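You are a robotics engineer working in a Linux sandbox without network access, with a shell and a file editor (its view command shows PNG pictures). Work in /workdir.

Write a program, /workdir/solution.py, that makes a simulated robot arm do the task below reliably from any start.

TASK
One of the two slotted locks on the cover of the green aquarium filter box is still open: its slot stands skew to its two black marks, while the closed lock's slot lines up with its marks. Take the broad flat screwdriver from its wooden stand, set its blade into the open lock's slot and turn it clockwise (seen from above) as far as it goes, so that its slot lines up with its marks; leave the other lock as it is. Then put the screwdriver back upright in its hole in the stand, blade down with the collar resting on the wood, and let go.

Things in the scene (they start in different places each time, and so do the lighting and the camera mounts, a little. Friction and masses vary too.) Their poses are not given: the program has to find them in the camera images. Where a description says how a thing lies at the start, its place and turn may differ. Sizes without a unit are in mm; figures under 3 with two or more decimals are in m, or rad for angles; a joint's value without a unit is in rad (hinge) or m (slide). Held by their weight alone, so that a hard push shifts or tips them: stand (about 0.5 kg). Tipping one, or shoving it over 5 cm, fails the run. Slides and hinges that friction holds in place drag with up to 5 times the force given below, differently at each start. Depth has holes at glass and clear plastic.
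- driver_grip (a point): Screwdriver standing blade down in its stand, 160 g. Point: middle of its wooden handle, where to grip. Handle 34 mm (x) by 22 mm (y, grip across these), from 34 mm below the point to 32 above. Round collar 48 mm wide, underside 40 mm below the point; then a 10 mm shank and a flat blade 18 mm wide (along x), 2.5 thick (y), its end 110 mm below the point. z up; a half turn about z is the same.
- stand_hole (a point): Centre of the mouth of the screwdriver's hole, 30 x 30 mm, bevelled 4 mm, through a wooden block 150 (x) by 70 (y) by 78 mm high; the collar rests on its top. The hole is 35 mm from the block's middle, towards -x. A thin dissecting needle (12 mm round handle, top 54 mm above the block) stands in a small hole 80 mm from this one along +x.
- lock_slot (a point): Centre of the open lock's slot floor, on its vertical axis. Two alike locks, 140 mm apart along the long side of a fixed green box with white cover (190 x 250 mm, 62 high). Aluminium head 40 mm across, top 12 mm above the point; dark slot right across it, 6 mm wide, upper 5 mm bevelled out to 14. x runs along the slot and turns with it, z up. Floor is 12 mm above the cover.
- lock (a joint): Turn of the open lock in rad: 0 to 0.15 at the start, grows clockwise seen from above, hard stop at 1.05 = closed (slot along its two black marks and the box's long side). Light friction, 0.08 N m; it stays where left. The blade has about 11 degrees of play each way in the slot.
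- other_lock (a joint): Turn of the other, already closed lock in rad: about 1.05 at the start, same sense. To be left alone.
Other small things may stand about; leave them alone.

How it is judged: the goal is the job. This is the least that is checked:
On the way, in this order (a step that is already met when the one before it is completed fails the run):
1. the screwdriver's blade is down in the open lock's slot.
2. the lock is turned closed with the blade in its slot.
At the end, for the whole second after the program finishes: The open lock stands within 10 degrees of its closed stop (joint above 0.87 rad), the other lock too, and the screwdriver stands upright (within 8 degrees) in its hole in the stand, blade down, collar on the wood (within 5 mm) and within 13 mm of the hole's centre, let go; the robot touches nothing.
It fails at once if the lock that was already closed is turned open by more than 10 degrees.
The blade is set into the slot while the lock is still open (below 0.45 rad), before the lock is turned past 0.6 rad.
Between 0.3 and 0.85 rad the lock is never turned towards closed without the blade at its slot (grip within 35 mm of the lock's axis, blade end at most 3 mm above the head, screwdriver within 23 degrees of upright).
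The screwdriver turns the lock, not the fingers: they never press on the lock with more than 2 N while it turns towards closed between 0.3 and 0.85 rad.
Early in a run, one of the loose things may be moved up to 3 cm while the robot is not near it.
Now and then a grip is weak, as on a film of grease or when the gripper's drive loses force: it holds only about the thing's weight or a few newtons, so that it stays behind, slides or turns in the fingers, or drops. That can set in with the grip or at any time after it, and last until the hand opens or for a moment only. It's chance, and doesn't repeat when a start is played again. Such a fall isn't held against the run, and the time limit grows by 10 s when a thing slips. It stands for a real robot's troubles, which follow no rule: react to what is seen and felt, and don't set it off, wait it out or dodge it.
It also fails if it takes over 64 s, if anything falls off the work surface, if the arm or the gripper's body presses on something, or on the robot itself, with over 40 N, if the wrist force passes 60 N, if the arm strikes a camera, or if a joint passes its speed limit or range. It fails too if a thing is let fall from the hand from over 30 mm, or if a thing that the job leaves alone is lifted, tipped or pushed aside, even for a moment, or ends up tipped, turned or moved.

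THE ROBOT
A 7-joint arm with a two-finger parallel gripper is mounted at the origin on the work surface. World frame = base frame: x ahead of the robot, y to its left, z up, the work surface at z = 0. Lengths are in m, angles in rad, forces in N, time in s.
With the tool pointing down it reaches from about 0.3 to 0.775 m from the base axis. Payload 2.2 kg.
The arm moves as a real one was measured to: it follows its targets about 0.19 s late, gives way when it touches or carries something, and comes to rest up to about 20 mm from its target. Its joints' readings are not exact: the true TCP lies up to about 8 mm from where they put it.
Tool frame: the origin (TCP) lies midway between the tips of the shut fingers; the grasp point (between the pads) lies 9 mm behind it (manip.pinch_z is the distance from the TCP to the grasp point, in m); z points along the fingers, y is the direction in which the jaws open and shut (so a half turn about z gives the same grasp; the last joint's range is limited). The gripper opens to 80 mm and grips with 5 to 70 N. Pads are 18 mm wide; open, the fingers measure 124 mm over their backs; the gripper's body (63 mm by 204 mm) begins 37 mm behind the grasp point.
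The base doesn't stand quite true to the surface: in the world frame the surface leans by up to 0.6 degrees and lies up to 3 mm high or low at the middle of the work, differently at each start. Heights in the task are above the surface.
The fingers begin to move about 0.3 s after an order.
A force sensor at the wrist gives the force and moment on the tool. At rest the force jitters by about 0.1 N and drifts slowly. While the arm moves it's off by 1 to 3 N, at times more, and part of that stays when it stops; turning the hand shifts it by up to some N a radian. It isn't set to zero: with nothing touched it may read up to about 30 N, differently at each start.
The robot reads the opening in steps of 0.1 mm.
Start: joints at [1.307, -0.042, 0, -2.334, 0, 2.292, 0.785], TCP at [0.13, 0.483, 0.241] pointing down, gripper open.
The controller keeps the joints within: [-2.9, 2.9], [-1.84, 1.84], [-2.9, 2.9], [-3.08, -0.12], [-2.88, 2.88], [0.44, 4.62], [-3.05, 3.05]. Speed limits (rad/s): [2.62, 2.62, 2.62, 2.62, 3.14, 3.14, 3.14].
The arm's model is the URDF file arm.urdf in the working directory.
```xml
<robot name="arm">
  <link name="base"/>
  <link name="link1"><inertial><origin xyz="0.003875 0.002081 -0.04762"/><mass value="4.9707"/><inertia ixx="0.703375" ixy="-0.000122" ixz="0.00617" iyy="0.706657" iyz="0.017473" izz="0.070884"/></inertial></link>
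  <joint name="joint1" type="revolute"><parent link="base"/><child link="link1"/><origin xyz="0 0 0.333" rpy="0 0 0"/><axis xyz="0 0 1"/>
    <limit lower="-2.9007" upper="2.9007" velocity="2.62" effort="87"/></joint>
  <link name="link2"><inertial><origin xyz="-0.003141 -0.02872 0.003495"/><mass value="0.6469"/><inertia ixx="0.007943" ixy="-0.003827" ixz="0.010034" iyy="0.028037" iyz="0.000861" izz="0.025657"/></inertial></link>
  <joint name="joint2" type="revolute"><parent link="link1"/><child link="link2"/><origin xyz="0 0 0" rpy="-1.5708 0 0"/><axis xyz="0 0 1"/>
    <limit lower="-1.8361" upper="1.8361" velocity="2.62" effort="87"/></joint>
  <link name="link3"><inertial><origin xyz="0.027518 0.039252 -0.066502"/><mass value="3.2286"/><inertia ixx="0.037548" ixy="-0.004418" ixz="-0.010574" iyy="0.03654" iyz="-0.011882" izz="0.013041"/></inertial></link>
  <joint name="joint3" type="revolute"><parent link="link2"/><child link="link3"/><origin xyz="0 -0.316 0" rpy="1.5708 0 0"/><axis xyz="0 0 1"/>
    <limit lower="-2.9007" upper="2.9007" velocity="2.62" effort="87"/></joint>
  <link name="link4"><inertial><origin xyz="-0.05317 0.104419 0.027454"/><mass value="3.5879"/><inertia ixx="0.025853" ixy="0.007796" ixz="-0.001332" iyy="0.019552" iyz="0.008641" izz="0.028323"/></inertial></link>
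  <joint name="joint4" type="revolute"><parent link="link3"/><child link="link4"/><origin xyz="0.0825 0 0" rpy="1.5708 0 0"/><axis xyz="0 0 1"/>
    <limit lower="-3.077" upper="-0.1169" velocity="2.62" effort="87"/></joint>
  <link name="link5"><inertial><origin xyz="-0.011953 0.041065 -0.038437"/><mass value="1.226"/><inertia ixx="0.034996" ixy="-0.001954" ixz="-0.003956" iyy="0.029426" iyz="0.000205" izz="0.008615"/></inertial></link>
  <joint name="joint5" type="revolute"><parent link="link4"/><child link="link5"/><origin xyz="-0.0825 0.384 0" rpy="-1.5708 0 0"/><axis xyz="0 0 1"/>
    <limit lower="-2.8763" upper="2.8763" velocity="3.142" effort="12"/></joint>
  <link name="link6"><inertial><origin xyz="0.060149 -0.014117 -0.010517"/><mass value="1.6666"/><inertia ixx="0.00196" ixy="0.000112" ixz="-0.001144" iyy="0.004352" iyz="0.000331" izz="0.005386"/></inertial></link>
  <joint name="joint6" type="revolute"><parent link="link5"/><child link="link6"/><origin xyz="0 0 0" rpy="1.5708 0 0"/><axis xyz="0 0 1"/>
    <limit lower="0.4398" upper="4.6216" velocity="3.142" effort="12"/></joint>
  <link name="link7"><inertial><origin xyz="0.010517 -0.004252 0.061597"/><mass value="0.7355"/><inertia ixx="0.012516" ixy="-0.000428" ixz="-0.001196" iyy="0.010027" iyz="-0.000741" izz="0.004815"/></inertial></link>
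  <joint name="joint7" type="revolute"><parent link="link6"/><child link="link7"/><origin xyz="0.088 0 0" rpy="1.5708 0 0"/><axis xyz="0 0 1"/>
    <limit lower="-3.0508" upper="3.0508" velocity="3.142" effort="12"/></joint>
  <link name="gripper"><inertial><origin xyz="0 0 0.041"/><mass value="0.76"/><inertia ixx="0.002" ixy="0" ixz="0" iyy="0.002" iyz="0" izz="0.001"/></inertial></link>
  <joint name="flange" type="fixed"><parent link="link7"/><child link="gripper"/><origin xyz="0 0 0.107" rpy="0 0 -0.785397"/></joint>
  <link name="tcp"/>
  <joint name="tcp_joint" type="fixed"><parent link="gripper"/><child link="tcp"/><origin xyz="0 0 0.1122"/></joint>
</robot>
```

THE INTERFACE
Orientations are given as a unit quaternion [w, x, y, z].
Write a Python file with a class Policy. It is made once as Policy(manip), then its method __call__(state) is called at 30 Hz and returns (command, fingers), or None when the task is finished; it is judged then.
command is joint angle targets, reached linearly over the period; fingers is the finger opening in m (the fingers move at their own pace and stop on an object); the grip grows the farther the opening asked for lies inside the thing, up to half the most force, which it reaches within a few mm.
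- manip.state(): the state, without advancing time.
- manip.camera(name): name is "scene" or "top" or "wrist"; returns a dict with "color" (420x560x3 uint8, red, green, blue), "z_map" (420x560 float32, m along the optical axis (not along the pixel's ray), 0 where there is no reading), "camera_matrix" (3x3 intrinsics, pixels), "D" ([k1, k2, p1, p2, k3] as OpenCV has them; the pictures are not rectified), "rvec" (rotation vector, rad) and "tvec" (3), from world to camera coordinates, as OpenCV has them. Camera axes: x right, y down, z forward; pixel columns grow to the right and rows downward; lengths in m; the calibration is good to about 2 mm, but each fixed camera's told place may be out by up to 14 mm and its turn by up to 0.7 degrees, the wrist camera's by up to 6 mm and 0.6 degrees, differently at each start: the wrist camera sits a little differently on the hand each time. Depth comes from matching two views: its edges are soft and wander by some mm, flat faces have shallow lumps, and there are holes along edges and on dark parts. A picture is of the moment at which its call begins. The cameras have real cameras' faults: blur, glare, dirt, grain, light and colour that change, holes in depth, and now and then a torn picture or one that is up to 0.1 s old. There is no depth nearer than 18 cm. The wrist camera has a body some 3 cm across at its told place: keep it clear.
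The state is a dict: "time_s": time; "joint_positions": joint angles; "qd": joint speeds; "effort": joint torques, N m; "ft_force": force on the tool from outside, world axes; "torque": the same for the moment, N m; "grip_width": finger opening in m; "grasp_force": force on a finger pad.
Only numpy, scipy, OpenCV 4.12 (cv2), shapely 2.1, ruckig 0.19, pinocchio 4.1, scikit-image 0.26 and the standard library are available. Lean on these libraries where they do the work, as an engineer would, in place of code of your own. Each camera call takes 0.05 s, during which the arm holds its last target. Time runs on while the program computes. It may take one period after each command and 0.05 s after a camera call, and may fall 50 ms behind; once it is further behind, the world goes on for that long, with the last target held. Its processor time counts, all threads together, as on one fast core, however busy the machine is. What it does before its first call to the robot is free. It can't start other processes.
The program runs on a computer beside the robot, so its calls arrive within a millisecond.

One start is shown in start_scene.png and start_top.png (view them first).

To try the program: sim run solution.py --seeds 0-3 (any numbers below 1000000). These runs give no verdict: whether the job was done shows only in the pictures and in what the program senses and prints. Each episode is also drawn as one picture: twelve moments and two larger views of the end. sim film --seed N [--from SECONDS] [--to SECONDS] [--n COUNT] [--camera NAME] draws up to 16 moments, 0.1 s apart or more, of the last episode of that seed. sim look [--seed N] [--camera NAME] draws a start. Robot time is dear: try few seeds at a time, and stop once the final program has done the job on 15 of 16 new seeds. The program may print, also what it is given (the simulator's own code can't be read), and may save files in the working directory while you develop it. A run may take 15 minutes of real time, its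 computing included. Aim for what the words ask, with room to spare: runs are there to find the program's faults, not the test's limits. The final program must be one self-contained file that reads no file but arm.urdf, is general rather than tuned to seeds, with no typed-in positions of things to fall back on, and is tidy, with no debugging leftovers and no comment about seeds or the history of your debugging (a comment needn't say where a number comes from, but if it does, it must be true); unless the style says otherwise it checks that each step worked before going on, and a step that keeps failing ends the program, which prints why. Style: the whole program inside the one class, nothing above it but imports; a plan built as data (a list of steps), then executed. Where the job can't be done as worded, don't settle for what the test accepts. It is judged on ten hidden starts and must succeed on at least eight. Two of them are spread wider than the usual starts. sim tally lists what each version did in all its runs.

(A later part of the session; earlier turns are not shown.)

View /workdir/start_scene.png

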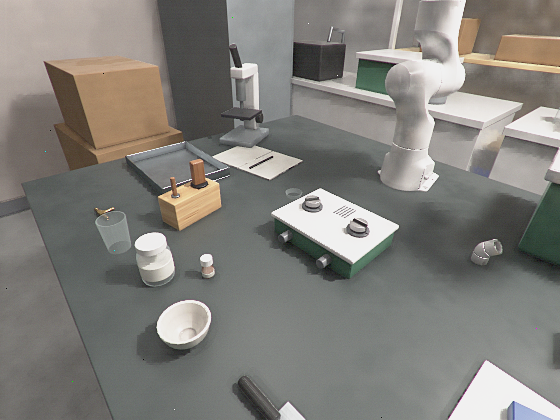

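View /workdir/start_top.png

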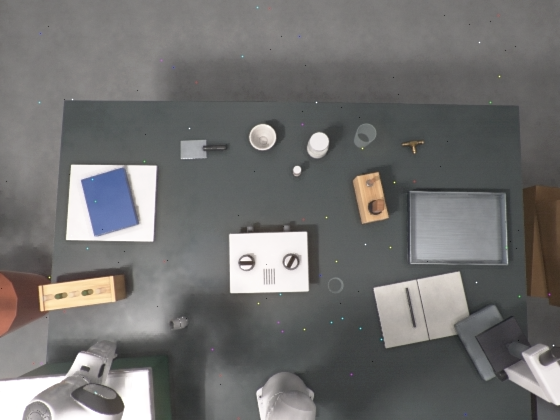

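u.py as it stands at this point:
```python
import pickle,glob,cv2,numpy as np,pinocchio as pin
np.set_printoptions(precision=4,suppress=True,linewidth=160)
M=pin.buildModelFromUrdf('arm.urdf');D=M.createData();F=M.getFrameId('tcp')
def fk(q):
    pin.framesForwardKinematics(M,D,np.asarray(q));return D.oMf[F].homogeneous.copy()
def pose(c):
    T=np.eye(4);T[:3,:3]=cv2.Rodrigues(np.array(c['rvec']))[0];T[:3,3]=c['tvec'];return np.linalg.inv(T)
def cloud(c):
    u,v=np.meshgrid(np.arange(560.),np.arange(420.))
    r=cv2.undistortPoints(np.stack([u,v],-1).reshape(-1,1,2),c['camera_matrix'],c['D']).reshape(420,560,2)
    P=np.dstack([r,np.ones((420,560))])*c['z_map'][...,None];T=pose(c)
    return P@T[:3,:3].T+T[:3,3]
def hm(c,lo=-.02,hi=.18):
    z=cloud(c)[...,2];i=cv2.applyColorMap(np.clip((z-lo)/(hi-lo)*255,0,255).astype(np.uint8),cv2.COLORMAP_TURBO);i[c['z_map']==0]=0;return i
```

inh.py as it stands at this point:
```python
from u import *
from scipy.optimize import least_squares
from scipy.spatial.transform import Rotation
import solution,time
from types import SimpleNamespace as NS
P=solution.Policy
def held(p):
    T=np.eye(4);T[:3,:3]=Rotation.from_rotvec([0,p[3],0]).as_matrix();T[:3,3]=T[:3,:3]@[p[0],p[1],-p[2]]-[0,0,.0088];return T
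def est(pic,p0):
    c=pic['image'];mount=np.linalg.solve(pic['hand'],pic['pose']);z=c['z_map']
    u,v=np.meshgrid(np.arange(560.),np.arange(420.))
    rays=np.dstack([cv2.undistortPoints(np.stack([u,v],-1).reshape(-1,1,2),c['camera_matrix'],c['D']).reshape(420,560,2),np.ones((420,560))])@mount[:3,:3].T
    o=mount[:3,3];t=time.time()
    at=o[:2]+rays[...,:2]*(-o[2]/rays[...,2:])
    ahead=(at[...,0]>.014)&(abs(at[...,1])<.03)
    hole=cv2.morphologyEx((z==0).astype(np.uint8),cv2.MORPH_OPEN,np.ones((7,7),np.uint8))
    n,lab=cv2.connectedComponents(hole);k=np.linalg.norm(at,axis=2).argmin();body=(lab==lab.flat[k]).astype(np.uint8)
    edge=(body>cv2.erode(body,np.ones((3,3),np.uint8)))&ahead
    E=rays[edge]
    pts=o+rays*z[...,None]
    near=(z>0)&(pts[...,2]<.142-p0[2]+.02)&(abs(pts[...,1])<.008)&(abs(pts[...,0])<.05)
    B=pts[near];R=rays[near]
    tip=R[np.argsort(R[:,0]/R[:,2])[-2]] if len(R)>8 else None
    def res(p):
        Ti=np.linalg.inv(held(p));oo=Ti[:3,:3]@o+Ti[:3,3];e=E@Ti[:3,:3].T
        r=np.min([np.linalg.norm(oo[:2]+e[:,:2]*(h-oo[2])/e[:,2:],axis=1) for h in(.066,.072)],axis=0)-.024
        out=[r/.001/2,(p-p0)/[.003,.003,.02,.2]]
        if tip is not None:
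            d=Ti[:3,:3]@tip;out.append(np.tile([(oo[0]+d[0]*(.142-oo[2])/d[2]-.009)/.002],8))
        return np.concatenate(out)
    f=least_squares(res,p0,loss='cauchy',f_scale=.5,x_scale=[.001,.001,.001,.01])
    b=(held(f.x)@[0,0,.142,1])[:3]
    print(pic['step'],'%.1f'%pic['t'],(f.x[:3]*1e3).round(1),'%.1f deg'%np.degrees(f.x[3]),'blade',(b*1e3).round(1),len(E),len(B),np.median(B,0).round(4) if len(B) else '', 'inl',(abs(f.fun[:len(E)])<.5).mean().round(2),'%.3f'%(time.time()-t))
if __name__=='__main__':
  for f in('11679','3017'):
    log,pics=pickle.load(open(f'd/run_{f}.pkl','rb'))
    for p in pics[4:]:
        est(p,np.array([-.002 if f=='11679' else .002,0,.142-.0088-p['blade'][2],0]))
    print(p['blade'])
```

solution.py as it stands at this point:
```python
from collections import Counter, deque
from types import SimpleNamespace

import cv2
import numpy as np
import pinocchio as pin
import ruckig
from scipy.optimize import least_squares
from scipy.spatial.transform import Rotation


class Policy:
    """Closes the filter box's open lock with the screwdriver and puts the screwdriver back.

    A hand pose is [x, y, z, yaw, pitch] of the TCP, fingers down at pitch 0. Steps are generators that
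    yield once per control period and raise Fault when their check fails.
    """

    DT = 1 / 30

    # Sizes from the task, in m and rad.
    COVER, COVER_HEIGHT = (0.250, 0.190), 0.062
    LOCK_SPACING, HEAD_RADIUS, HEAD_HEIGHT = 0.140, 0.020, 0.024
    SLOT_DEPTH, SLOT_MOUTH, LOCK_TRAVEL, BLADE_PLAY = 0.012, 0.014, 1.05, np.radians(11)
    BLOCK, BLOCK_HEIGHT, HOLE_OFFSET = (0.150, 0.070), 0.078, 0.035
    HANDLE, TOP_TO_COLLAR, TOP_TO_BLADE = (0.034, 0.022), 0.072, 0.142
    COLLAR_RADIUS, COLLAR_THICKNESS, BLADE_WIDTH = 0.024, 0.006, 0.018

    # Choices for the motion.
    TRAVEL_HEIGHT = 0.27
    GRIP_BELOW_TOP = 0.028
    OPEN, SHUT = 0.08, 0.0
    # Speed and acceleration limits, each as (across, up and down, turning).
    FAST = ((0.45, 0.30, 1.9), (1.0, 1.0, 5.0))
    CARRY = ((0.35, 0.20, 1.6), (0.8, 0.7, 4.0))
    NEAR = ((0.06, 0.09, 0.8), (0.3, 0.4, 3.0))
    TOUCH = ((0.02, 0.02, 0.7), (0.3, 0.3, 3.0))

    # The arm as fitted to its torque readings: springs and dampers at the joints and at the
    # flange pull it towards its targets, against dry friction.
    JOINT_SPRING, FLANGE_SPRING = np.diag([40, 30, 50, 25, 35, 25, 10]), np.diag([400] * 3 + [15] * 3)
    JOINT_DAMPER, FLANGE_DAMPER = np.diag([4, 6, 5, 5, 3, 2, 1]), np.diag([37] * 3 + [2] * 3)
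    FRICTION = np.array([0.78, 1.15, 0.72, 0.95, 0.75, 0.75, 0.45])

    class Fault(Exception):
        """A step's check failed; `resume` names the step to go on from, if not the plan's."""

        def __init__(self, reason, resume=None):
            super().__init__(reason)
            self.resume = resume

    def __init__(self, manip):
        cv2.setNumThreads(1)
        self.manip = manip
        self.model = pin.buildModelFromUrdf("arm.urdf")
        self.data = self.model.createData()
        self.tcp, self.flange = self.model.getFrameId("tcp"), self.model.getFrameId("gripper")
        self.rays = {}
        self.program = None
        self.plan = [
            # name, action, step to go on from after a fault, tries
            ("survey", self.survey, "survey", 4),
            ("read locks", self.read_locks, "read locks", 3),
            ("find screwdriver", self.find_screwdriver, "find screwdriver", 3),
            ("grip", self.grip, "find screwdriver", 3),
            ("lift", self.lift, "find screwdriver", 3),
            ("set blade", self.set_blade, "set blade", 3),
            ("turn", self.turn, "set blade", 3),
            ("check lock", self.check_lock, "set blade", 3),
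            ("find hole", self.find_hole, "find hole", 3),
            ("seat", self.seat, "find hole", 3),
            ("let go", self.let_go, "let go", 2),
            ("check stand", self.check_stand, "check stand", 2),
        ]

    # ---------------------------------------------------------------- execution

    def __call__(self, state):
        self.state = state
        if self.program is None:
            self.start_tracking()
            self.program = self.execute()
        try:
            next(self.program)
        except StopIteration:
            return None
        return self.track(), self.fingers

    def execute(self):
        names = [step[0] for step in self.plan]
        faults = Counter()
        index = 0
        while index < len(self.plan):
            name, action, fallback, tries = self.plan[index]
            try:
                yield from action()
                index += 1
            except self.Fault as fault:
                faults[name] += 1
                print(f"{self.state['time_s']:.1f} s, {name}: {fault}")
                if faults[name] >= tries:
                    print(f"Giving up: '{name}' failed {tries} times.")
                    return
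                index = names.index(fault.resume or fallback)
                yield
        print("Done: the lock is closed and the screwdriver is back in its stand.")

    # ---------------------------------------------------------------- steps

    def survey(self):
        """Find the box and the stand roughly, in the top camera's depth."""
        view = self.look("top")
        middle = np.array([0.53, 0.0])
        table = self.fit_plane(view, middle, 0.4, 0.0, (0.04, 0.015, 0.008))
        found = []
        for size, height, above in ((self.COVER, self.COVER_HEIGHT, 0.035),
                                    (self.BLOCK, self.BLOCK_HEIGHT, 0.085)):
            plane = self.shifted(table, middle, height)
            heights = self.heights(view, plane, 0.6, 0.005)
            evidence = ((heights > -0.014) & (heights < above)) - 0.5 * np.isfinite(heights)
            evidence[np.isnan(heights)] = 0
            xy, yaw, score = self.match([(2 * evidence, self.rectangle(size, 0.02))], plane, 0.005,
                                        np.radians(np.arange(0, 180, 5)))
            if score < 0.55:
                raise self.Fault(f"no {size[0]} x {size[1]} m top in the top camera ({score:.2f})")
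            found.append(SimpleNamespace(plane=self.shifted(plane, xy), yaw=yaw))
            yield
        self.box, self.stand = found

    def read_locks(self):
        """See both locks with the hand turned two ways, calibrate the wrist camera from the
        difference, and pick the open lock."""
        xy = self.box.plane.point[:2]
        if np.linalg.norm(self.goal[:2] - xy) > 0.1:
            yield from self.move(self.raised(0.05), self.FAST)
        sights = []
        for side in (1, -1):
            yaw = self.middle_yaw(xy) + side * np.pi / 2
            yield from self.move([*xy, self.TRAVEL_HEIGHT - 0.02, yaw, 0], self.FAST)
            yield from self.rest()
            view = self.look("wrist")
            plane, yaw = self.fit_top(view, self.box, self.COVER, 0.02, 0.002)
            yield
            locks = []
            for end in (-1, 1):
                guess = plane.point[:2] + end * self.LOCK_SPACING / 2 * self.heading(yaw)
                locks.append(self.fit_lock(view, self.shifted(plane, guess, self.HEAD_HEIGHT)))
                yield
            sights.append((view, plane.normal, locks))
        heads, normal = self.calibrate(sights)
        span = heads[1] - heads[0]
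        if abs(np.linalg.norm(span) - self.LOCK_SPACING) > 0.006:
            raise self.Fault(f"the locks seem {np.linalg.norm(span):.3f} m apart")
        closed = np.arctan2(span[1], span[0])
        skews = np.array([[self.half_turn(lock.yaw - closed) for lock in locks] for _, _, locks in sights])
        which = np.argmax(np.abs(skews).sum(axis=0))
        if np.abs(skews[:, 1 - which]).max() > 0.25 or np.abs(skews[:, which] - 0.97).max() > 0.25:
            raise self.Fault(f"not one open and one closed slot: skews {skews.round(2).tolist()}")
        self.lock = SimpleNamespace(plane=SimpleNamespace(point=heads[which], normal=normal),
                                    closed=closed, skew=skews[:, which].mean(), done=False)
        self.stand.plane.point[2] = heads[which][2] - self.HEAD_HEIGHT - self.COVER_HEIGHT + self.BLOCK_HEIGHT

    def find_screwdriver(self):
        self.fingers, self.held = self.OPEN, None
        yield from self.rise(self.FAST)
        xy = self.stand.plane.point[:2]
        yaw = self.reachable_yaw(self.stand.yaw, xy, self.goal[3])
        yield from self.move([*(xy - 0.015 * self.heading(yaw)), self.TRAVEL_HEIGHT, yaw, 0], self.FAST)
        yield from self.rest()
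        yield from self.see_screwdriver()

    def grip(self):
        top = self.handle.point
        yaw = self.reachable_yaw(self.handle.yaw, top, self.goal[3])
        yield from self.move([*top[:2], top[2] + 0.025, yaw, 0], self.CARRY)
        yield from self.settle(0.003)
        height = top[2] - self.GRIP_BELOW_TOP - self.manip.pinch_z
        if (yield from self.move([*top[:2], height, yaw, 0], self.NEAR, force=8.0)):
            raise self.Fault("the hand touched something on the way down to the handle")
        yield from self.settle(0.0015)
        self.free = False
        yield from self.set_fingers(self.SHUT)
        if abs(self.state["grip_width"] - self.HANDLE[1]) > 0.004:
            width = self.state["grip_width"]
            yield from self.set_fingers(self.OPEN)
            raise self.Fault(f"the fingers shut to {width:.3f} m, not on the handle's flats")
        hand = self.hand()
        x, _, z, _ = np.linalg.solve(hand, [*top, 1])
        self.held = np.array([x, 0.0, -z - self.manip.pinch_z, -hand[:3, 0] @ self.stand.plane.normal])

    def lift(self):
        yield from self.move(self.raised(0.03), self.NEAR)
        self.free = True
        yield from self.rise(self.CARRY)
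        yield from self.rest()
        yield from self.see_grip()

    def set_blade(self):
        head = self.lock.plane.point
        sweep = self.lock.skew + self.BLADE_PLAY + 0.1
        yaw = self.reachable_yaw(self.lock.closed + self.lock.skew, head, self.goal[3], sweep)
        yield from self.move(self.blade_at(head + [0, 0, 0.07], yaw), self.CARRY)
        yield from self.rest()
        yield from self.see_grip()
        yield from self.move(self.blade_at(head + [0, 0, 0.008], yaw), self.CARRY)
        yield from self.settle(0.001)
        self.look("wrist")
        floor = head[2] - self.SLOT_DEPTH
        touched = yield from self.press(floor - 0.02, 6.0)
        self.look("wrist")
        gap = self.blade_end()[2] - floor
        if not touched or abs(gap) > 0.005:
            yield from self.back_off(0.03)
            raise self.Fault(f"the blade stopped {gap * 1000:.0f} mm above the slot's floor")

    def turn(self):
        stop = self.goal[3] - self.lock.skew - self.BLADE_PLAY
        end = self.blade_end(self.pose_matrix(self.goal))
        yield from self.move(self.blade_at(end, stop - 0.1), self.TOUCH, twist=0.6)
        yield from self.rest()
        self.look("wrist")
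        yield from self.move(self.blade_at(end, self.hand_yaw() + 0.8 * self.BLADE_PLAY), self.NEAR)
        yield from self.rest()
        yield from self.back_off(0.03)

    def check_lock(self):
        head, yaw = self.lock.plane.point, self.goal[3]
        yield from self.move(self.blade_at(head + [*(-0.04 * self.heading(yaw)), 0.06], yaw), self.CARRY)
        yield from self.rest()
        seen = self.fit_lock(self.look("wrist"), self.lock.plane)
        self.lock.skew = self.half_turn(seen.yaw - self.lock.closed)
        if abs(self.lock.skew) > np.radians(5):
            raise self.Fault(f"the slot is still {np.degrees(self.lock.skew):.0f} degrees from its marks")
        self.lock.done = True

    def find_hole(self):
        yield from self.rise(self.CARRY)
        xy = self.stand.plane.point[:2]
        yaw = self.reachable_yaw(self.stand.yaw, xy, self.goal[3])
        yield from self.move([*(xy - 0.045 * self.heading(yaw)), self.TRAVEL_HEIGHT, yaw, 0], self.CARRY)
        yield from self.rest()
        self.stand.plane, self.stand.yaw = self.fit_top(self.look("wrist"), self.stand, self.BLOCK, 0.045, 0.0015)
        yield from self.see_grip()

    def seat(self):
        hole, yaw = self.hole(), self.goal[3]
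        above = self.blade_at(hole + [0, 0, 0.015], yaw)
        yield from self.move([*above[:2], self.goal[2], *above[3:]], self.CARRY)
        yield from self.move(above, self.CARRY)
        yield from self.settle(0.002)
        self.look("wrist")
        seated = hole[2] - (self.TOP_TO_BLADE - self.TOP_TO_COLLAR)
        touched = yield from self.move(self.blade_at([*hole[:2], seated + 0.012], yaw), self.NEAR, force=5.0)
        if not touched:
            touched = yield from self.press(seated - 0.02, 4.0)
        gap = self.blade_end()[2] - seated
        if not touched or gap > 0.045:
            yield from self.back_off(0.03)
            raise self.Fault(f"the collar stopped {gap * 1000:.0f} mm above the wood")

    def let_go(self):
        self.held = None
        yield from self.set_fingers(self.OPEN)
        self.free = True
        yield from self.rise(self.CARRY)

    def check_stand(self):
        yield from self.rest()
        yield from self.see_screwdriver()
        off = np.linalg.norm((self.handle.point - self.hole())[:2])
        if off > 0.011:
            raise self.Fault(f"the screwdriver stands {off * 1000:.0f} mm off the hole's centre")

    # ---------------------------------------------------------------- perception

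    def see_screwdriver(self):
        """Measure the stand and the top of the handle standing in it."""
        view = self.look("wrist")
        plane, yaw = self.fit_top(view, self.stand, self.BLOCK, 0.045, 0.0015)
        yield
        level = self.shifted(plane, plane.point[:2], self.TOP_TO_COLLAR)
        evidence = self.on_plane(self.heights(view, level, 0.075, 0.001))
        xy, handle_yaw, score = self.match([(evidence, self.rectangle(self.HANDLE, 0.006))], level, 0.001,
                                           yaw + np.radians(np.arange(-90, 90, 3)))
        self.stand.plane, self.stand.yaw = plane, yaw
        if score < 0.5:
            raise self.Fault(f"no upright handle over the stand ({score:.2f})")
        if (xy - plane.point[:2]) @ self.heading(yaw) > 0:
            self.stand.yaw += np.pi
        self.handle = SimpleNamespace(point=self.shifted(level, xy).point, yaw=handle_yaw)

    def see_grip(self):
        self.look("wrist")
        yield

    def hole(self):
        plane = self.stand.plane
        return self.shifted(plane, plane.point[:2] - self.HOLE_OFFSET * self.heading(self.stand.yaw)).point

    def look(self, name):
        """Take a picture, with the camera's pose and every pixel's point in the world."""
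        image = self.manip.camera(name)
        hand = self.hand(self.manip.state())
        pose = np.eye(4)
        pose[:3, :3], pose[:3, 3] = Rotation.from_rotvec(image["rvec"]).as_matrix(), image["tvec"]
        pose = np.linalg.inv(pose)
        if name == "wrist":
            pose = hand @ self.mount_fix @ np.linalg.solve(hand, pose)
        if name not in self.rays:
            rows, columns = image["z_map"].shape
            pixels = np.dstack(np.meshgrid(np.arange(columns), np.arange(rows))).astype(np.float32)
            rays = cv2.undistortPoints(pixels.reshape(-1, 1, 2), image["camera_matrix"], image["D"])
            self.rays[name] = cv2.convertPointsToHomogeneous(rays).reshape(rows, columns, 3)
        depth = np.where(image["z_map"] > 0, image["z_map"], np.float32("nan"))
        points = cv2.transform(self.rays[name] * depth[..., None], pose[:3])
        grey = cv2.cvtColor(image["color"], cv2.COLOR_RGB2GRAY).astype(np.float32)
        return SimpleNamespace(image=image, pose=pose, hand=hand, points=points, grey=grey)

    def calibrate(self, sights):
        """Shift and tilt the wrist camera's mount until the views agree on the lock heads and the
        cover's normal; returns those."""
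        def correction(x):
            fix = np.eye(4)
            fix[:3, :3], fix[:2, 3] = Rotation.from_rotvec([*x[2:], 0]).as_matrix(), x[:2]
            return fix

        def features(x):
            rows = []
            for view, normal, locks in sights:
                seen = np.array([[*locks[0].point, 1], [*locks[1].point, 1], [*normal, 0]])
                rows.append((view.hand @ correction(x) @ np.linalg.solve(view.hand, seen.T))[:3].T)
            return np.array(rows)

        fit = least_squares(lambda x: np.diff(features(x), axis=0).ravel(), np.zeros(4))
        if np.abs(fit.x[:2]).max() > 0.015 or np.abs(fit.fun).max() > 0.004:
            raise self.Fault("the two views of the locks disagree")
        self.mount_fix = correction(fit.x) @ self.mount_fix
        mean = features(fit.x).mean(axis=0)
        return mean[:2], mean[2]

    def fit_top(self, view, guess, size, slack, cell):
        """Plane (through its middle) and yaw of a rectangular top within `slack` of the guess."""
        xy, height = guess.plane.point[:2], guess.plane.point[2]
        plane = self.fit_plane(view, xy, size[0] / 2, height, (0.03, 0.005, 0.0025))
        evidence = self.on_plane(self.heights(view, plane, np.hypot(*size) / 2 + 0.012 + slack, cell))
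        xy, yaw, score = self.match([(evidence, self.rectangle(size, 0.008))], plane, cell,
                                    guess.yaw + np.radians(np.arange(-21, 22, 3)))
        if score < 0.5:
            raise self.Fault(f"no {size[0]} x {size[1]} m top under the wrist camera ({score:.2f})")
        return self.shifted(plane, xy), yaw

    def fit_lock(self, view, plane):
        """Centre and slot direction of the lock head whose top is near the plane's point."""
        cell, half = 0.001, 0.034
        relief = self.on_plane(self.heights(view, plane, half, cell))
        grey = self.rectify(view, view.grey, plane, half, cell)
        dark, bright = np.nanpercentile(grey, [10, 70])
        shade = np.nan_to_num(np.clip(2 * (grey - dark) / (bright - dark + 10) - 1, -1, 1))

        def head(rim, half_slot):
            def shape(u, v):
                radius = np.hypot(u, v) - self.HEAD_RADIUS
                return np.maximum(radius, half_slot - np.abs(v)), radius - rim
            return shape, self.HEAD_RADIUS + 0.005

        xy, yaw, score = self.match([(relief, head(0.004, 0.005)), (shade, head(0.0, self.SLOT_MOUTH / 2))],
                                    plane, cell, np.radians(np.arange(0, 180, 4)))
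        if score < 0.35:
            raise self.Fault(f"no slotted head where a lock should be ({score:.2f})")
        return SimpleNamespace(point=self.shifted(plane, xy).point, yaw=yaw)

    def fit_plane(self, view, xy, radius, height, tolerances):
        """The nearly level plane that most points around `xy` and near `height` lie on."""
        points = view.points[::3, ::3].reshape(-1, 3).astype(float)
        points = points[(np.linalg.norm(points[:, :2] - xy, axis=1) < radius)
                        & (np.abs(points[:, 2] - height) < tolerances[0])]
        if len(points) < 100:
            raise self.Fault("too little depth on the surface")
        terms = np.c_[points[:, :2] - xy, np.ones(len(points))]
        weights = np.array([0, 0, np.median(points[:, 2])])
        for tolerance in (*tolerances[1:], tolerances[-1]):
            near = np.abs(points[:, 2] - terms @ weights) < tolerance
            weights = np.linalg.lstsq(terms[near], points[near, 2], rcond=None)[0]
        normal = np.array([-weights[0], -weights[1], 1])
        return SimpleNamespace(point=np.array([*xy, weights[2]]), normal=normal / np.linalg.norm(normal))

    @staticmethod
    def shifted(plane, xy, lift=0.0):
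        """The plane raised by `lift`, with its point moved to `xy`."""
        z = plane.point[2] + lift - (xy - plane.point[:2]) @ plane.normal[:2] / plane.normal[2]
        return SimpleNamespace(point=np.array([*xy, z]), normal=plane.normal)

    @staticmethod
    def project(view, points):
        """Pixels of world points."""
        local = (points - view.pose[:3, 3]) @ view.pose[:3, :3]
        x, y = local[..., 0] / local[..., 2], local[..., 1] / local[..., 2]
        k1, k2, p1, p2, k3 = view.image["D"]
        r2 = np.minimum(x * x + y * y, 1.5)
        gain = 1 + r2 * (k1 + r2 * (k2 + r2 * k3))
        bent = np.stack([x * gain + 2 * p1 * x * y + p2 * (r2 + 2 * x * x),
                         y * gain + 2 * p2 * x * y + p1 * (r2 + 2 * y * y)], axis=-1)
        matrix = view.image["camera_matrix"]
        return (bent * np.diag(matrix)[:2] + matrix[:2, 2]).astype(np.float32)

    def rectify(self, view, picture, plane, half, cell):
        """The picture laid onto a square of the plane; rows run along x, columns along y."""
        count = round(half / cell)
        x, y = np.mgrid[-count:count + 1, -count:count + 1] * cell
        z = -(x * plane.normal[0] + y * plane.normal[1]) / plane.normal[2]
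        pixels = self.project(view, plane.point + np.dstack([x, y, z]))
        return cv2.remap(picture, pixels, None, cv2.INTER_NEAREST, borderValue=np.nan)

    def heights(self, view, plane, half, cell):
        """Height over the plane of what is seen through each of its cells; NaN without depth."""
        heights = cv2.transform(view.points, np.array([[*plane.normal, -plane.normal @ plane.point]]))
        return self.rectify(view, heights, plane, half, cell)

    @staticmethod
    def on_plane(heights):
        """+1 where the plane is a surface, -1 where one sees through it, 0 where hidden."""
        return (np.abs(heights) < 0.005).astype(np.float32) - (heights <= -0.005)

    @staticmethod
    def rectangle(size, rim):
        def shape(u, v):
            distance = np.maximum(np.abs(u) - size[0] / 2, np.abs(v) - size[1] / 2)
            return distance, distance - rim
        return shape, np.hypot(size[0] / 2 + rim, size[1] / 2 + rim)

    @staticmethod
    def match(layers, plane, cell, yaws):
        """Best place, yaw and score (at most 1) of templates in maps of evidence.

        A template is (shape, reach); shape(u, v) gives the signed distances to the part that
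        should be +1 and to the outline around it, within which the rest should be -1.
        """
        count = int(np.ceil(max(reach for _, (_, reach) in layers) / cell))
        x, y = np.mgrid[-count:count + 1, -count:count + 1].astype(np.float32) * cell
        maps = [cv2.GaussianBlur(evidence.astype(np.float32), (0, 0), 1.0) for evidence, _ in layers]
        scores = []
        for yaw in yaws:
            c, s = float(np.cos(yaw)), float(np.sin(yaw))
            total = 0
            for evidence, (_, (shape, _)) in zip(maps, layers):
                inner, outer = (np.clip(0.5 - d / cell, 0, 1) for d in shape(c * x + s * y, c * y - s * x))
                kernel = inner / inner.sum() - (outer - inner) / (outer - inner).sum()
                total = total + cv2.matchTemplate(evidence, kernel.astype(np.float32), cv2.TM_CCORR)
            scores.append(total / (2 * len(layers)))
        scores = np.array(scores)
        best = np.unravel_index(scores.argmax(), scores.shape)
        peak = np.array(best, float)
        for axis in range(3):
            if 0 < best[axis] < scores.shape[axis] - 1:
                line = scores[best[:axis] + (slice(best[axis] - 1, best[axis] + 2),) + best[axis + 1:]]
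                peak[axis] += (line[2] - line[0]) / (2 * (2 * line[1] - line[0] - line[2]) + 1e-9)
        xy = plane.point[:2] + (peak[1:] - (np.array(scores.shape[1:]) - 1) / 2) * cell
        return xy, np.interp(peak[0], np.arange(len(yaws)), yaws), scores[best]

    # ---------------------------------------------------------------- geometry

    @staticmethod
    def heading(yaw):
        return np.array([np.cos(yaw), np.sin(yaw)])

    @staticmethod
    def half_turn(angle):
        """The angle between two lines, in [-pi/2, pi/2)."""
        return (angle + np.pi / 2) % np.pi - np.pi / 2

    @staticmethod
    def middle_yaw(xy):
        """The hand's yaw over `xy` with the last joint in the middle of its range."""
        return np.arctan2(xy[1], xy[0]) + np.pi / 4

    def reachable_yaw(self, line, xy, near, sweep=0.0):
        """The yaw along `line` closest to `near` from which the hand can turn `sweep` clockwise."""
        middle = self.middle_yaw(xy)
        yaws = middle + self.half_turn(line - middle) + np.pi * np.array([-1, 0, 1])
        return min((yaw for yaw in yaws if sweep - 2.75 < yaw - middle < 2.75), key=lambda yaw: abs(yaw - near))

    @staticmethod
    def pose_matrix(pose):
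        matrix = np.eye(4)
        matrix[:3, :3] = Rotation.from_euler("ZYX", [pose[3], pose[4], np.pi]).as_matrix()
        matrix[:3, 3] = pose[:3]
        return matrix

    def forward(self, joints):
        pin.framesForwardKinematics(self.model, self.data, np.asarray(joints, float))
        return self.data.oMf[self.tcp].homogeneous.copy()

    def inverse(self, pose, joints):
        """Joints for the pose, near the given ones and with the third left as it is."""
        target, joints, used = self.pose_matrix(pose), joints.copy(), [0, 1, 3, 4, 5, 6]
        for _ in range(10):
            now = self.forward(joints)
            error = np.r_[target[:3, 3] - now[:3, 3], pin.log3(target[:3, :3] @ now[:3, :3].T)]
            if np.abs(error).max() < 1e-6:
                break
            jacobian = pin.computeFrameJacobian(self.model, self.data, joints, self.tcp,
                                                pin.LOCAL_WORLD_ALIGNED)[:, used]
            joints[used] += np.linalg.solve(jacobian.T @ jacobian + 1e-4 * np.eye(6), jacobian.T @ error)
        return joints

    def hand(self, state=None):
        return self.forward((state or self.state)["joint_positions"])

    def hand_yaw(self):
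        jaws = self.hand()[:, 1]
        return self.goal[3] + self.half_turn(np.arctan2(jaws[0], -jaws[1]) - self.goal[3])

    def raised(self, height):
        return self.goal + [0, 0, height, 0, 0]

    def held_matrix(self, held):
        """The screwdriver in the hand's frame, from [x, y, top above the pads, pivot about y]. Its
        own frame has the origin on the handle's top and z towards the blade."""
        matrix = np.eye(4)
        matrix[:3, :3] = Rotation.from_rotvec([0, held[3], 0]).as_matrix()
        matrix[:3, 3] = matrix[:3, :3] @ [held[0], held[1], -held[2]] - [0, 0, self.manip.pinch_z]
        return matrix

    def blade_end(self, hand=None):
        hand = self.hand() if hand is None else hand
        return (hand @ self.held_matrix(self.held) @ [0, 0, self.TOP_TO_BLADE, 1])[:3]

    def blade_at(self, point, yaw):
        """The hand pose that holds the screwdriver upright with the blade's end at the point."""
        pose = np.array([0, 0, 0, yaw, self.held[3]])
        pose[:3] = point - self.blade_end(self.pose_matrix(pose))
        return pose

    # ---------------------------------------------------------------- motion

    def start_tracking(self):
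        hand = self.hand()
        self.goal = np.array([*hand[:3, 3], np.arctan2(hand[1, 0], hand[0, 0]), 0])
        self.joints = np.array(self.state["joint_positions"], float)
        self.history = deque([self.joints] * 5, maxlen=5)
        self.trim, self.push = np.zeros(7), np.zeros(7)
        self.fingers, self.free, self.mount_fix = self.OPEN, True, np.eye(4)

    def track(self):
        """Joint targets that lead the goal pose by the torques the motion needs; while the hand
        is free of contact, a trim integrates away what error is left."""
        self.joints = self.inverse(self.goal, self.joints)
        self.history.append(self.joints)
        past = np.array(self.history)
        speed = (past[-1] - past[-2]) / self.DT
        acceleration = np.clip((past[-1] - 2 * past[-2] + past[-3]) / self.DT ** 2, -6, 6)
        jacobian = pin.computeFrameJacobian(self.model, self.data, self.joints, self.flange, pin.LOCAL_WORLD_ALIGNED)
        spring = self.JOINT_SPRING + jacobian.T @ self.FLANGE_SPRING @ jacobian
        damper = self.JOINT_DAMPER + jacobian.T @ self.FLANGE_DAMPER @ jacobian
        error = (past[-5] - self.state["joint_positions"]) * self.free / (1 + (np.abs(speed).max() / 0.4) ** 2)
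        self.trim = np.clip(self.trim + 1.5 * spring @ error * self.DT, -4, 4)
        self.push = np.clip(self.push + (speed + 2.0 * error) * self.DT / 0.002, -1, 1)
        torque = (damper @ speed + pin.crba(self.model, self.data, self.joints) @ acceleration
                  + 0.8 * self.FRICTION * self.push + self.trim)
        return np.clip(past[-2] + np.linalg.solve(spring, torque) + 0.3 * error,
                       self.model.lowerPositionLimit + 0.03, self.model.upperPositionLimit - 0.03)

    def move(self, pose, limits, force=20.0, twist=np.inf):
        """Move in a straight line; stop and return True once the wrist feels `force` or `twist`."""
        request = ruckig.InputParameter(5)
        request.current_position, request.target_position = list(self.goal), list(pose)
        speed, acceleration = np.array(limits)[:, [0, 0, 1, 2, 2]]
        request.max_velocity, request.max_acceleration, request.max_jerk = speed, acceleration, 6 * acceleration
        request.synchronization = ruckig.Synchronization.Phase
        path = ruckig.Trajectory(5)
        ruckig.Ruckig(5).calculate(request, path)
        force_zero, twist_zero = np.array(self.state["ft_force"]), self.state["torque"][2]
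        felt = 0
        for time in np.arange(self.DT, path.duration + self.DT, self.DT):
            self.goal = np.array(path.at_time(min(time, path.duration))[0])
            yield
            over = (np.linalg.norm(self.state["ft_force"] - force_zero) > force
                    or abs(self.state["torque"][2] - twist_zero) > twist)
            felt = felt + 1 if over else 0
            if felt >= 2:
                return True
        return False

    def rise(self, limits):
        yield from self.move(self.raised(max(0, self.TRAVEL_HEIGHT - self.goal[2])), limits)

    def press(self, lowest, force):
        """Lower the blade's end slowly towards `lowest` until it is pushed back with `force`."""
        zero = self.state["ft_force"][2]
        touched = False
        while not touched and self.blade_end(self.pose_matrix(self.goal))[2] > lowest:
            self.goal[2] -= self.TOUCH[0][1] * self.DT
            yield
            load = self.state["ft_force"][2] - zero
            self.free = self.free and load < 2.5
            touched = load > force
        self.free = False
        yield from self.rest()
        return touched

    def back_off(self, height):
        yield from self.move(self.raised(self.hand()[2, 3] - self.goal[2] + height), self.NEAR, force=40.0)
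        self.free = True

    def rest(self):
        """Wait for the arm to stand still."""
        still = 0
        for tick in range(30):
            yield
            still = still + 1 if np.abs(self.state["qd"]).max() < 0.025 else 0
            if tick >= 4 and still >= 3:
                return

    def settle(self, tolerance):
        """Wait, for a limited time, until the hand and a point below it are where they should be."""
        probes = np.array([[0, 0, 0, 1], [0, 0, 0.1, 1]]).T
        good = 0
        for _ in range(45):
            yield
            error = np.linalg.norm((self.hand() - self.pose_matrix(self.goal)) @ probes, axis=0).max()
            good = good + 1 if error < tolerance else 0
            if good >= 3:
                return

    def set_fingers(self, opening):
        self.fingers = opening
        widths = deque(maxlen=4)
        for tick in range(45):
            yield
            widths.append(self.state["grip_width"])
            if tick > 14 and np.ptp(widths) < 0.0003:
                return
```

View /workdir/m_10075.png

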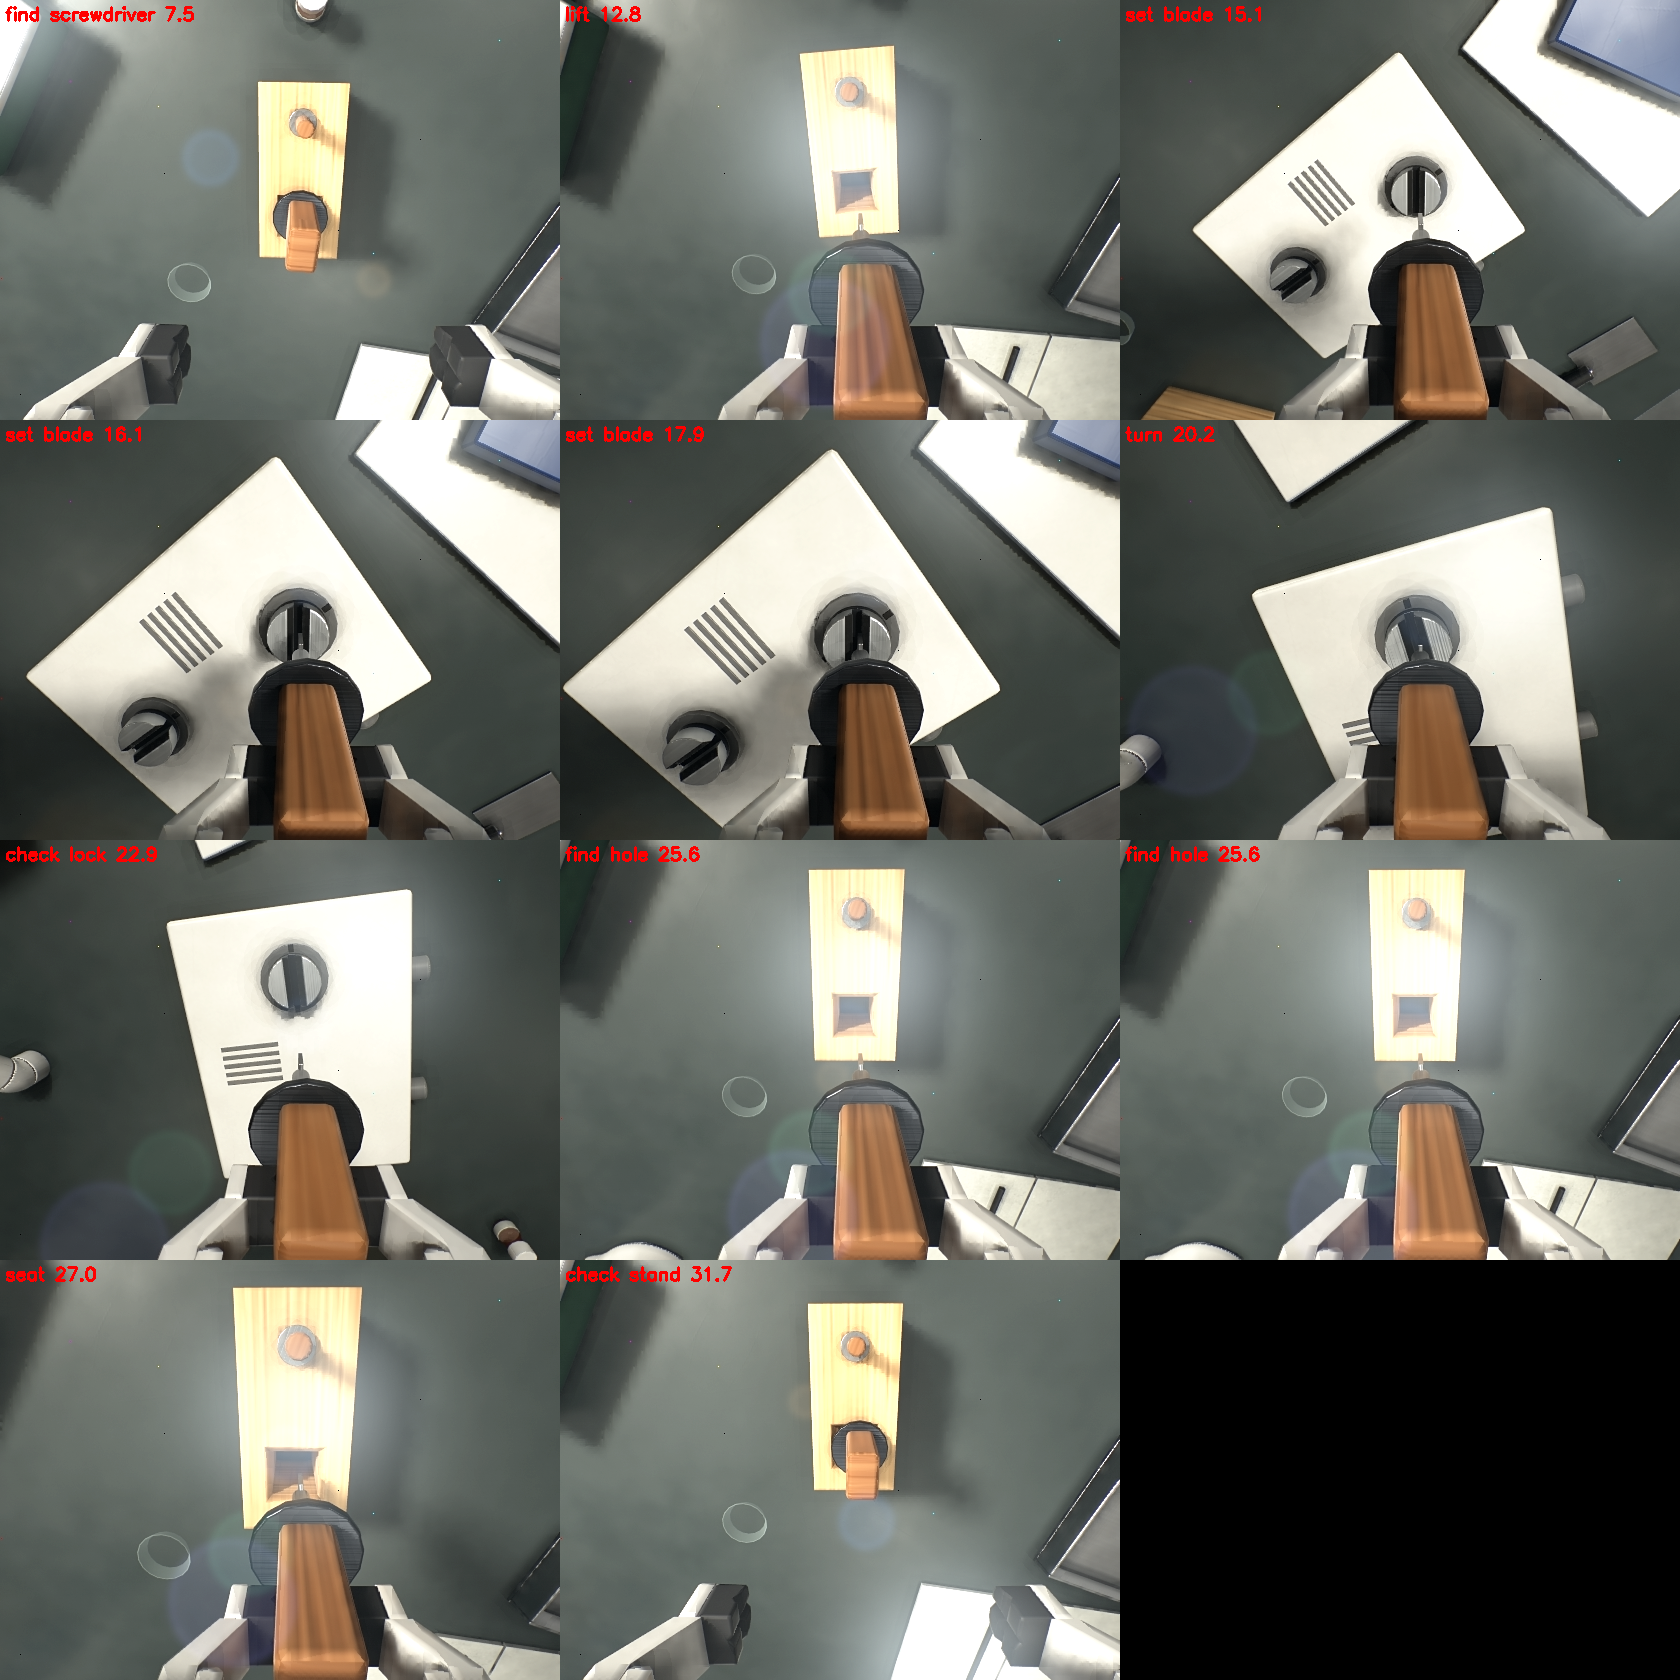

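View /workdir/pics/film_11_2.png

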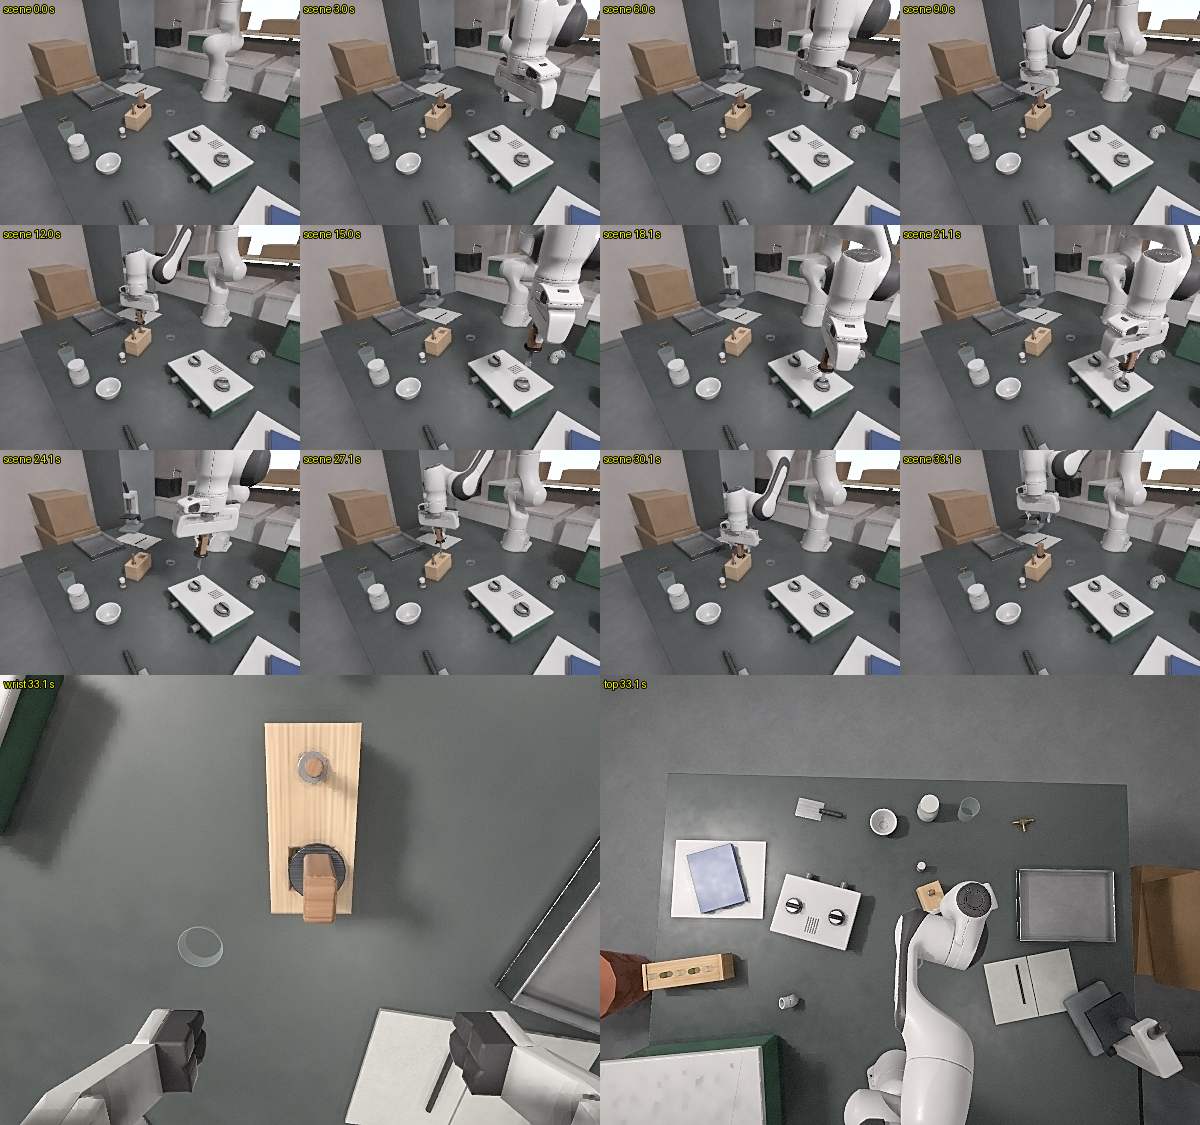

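```bash
cd /workdir; python3 - <<'E'
s=open('solution.py').read()
def rep(a,b,n=1):
    global s
    assert s.count(a)>=1,a
    s=s.replace(a,b)
def between(a,b,new):
    global s
    i=s.index(a);j=s.index(b,i);s=s[:i]+new+s[j:]
between("    def see_grip(self):","    def hole(self):",'''    def see_grip(self):
        """Measure how the screwdriver sits in the fingers; True if it has moved in them."""
        probes = np.array([[0, 0, self.TOP_TO_COLLAR, 1], [0, 0, self.TOP_TO_BLADE, 1]]).T
        fits = []
        for _ in range(3):
            fit = self.fit_held(self.look("wrist"))
            yield
            if fit is not None:
                fits.append(fit)
                moved = (self.held_matrix(np.median(fits, axis=0)) - self.held_matrix(self.held)) @ probes
                if np.all(np.linalg.norm(moved, axis=0) < [0.004, 0.006]):
                    return False
        if fits:
            self.held = np.median(fits, axis=0)
        return True

    def fit_held(self, view):
        """The screwdriver's place in the hand, or None if its collar is not seen. The collar is
        too near for depth, so it shows as a hole; the blade's front corner has depth."""
        mount = np.linalg.solve(view.hand, view.pose)
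        eye, rays = mount[:3, 3], cv2.transform(self.rays["wrist"], mount[:3, :3])
        depth = view.image["z_map"]
        across = eye[:2] - rays[..., :2] * (eye[2] / rays[..., 2:])
        ahead = (across[..., 0] > 0.014) & (np.abs(across[..., 1]) < 0.03)
        blind = cv2.morphologyEx((depth == 0).astype(np.uint8), cv2.MORPH_OPEN, np.ones((7, 7), np.uint8))
        labels = cv2.connectedComponents(blind)[1]
        body = (labels == labels.flat[np.abs(across).sum(axis=2).argmin()]).astype(np.uint8)
        outline = rays[ahead & (body > cv2.erode(body, np.ones((3, 3), np.uint8)))]
        if len(outline) < 40:
            return None
        seen = ahead & (depth > 0)
        points = eye + rays[seen] * depth[seen, None]
        ground = np.percentile(points[:, 2], 10)
        on_blade = (points[:, 2] < min(ground - 0.015, 0.15)) & np.all(np.abs(points[:, :2]) < [0.05, 0.006], axis=1)
        blade = rays[seen][on_blade]
        hangs_free = ground > self.TOP_TO_BLADE - self.held[2] + 0.015 and len(blade) > 8
        corner = blade[np.argsort(blade[:, 0] / blade[:, 2])[-2:]] if hangs_free else np.empty((0, 3))

        def misfit(held):
            inverse = np.linalg.inv(self.held_matrix(held))
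            origin = inverse[:3, :3] @ eye + inverse[:3, 3]

            def hits(directions, level):
                directions = directions @ inverse[:3, :3].T
                return origin[:2] + directions[:, :2] * (level - origin[2]) / directions[:, 2:]

            rim = np.linalg.norm(hits(outline, self.RIM_LEVEL), axis=1) - self.RIM_RADIUS
            front = hits(corner, self.TOP_TO_BLADE)[:, 0] - self.BLADE_REACH
            return np.r_[rim / 0.002, np.repeat(front, 4) / 0.002]

        def residuals(held):
            return np.r_[misfit(held), (held - self.held) / [0.003, 0.003, 0.03, 0.2]]

        first = least_squares(residuals, self.held, loss="soft_l1", f_scale=0.5, x_scale=[1, 1, 1, 10], max_nfev=20)
        return first.x if np.mean(np.abs(first.fun[:len(outline)]) < 0.6) > 0.6 else None

''')
rep("    COLLAR_RADIUS, COLLAR_THICKNESS, BLADE_WIDTH = 0.024, 0.006, 0.018\n","    # The collar's rim and the blade's half width as they appear in the wrist camera's depth.\n    RIM_LEVEL, RIM_RADIUS, BLADE_REACH = 0.068, 0.0233, 0.0075\n")
open('solution.py','w').write(s)
E
cat > inh.py <<'E'
from u import *
import solution,time,sys
from types import SimpleNamespace as NS
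def mk(pic):
    class M:
        pinch_z=.0088
        def camera(s,n): return pic['image']
        def state(s): return dict(joint_positions=np.zeros(7))
    p=solution.Policy(M());p.mount_fix=np.eye(4);p.look('wrist');return p
def V(pic): return NS(image=pic['image'],pose=pic['pose'],hand=pic['hand'])
if __name__=='__main__':
  data=[]
  for f in('11679','3017','10075'):
    data+=[p for p in pickle.load(open(f'd/run_{f}.pkl','rb'))[1][4:] if p['held'] is not None and p['step']!='seat']
  p=mk(data[0])
  for par in eval(sys.argv[1]):
    p.RIM_LEVEL,p.RIM_RADIUS,p.BLADE_REACH=par;r=[];t=time.time()
    for d in data:
        p.held=d['held'];r.append((p.fit_held(V(d))-p.held)*1e3)
    r=np.array(r);hi=np.array([d['hand'][2,3]>.235 for d in data]);print(par,r[hi].mean(0).round(1),r[hi].std(0).round(1),r[~hi].mean(0).round(1),r[~hi].std(0).round(1),(time.time()-t)/len(data))
E
python3 inh.py "[(l,r,b) for l in(.066,.068,.07) for r in(.023,.0235,.024) for b in(.007,)]"
```

```text
(0.066, 0.023, 0.007) [  1.5  -0.2   2.2 -15.4] [0.6 0.2 0.9 6.2] [ 1.1 -0.3  2.3  7.1] [  3.1   0.2   0.8 122.6] 0.025624255339304607
(0.066, 0.0235, 0.007) [-0.2 -0.  -0.3 -7.3] [0.6 0.2 0.9 6.2] [-0.5 -0.1 -0.1  7.4] [  3.6   0.2   0.8 129.3] 0.02441812554995219
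(0.066, 0.024, 0.007) [-2.1  0.1 -2.8  0.8] [0.6 0.2 0.9 6.2] [-1.9  0.1 -2.6  3. ] [  4.2   0.2   1.  139.2] 0.032941957314809166
(0.068, 0.023, 0.007) [ 1.3 -0.2  4.2 -7.1] [0.6 0.2 0.9 6.3] [ 1.  -0.3  4.3 10.7] [  3.2   0.2   0.8 127.3] 0.03380362192789713
(0.068, 0.0235, 0.007) [-0.5 -0.   1.7  1.1] [0.6 0.2 0.9 6.3] [-0.6 -0.1  1.9 10.9] [  3.7   0.2   0.9 134.1] 0.03340533375740051
(0.068, 0.024, 0.007) [-2.4  0.1 -0.9  9.4] [0.6 0.2 0.9 6.3] [-2.   0.1 -0.5  6.5] [  4.3   0.2   1.  144. ] 0.035104950269063316
(0.07, 0.023, 0.007) [ 1.  -0.2  6.1  1.6] [0.6 0.2 0.9 6.3] [ 0.9 -0.3  6.4 14.3] [  3.3   0.2   0.8 132.2] 0.03469887375831604
(0.07, 0.0235, 0.007) [-0.8 -0.   3.6  9.9] [0.6 0.2 0.9 6.3] [-0.6 -0.1  3.9 14.4] [  3.8   0.2   0.9 139. ] 0.03402473529179891
(0.07, 0.024, 0.007) [-2.7  0.1  1.1 18.5] [0.6 0.2 0.9 6.3] [-2.   0.1  1.5  9.9] [  4.4   0.2   1.  148.7] 0.028280357519785564
```

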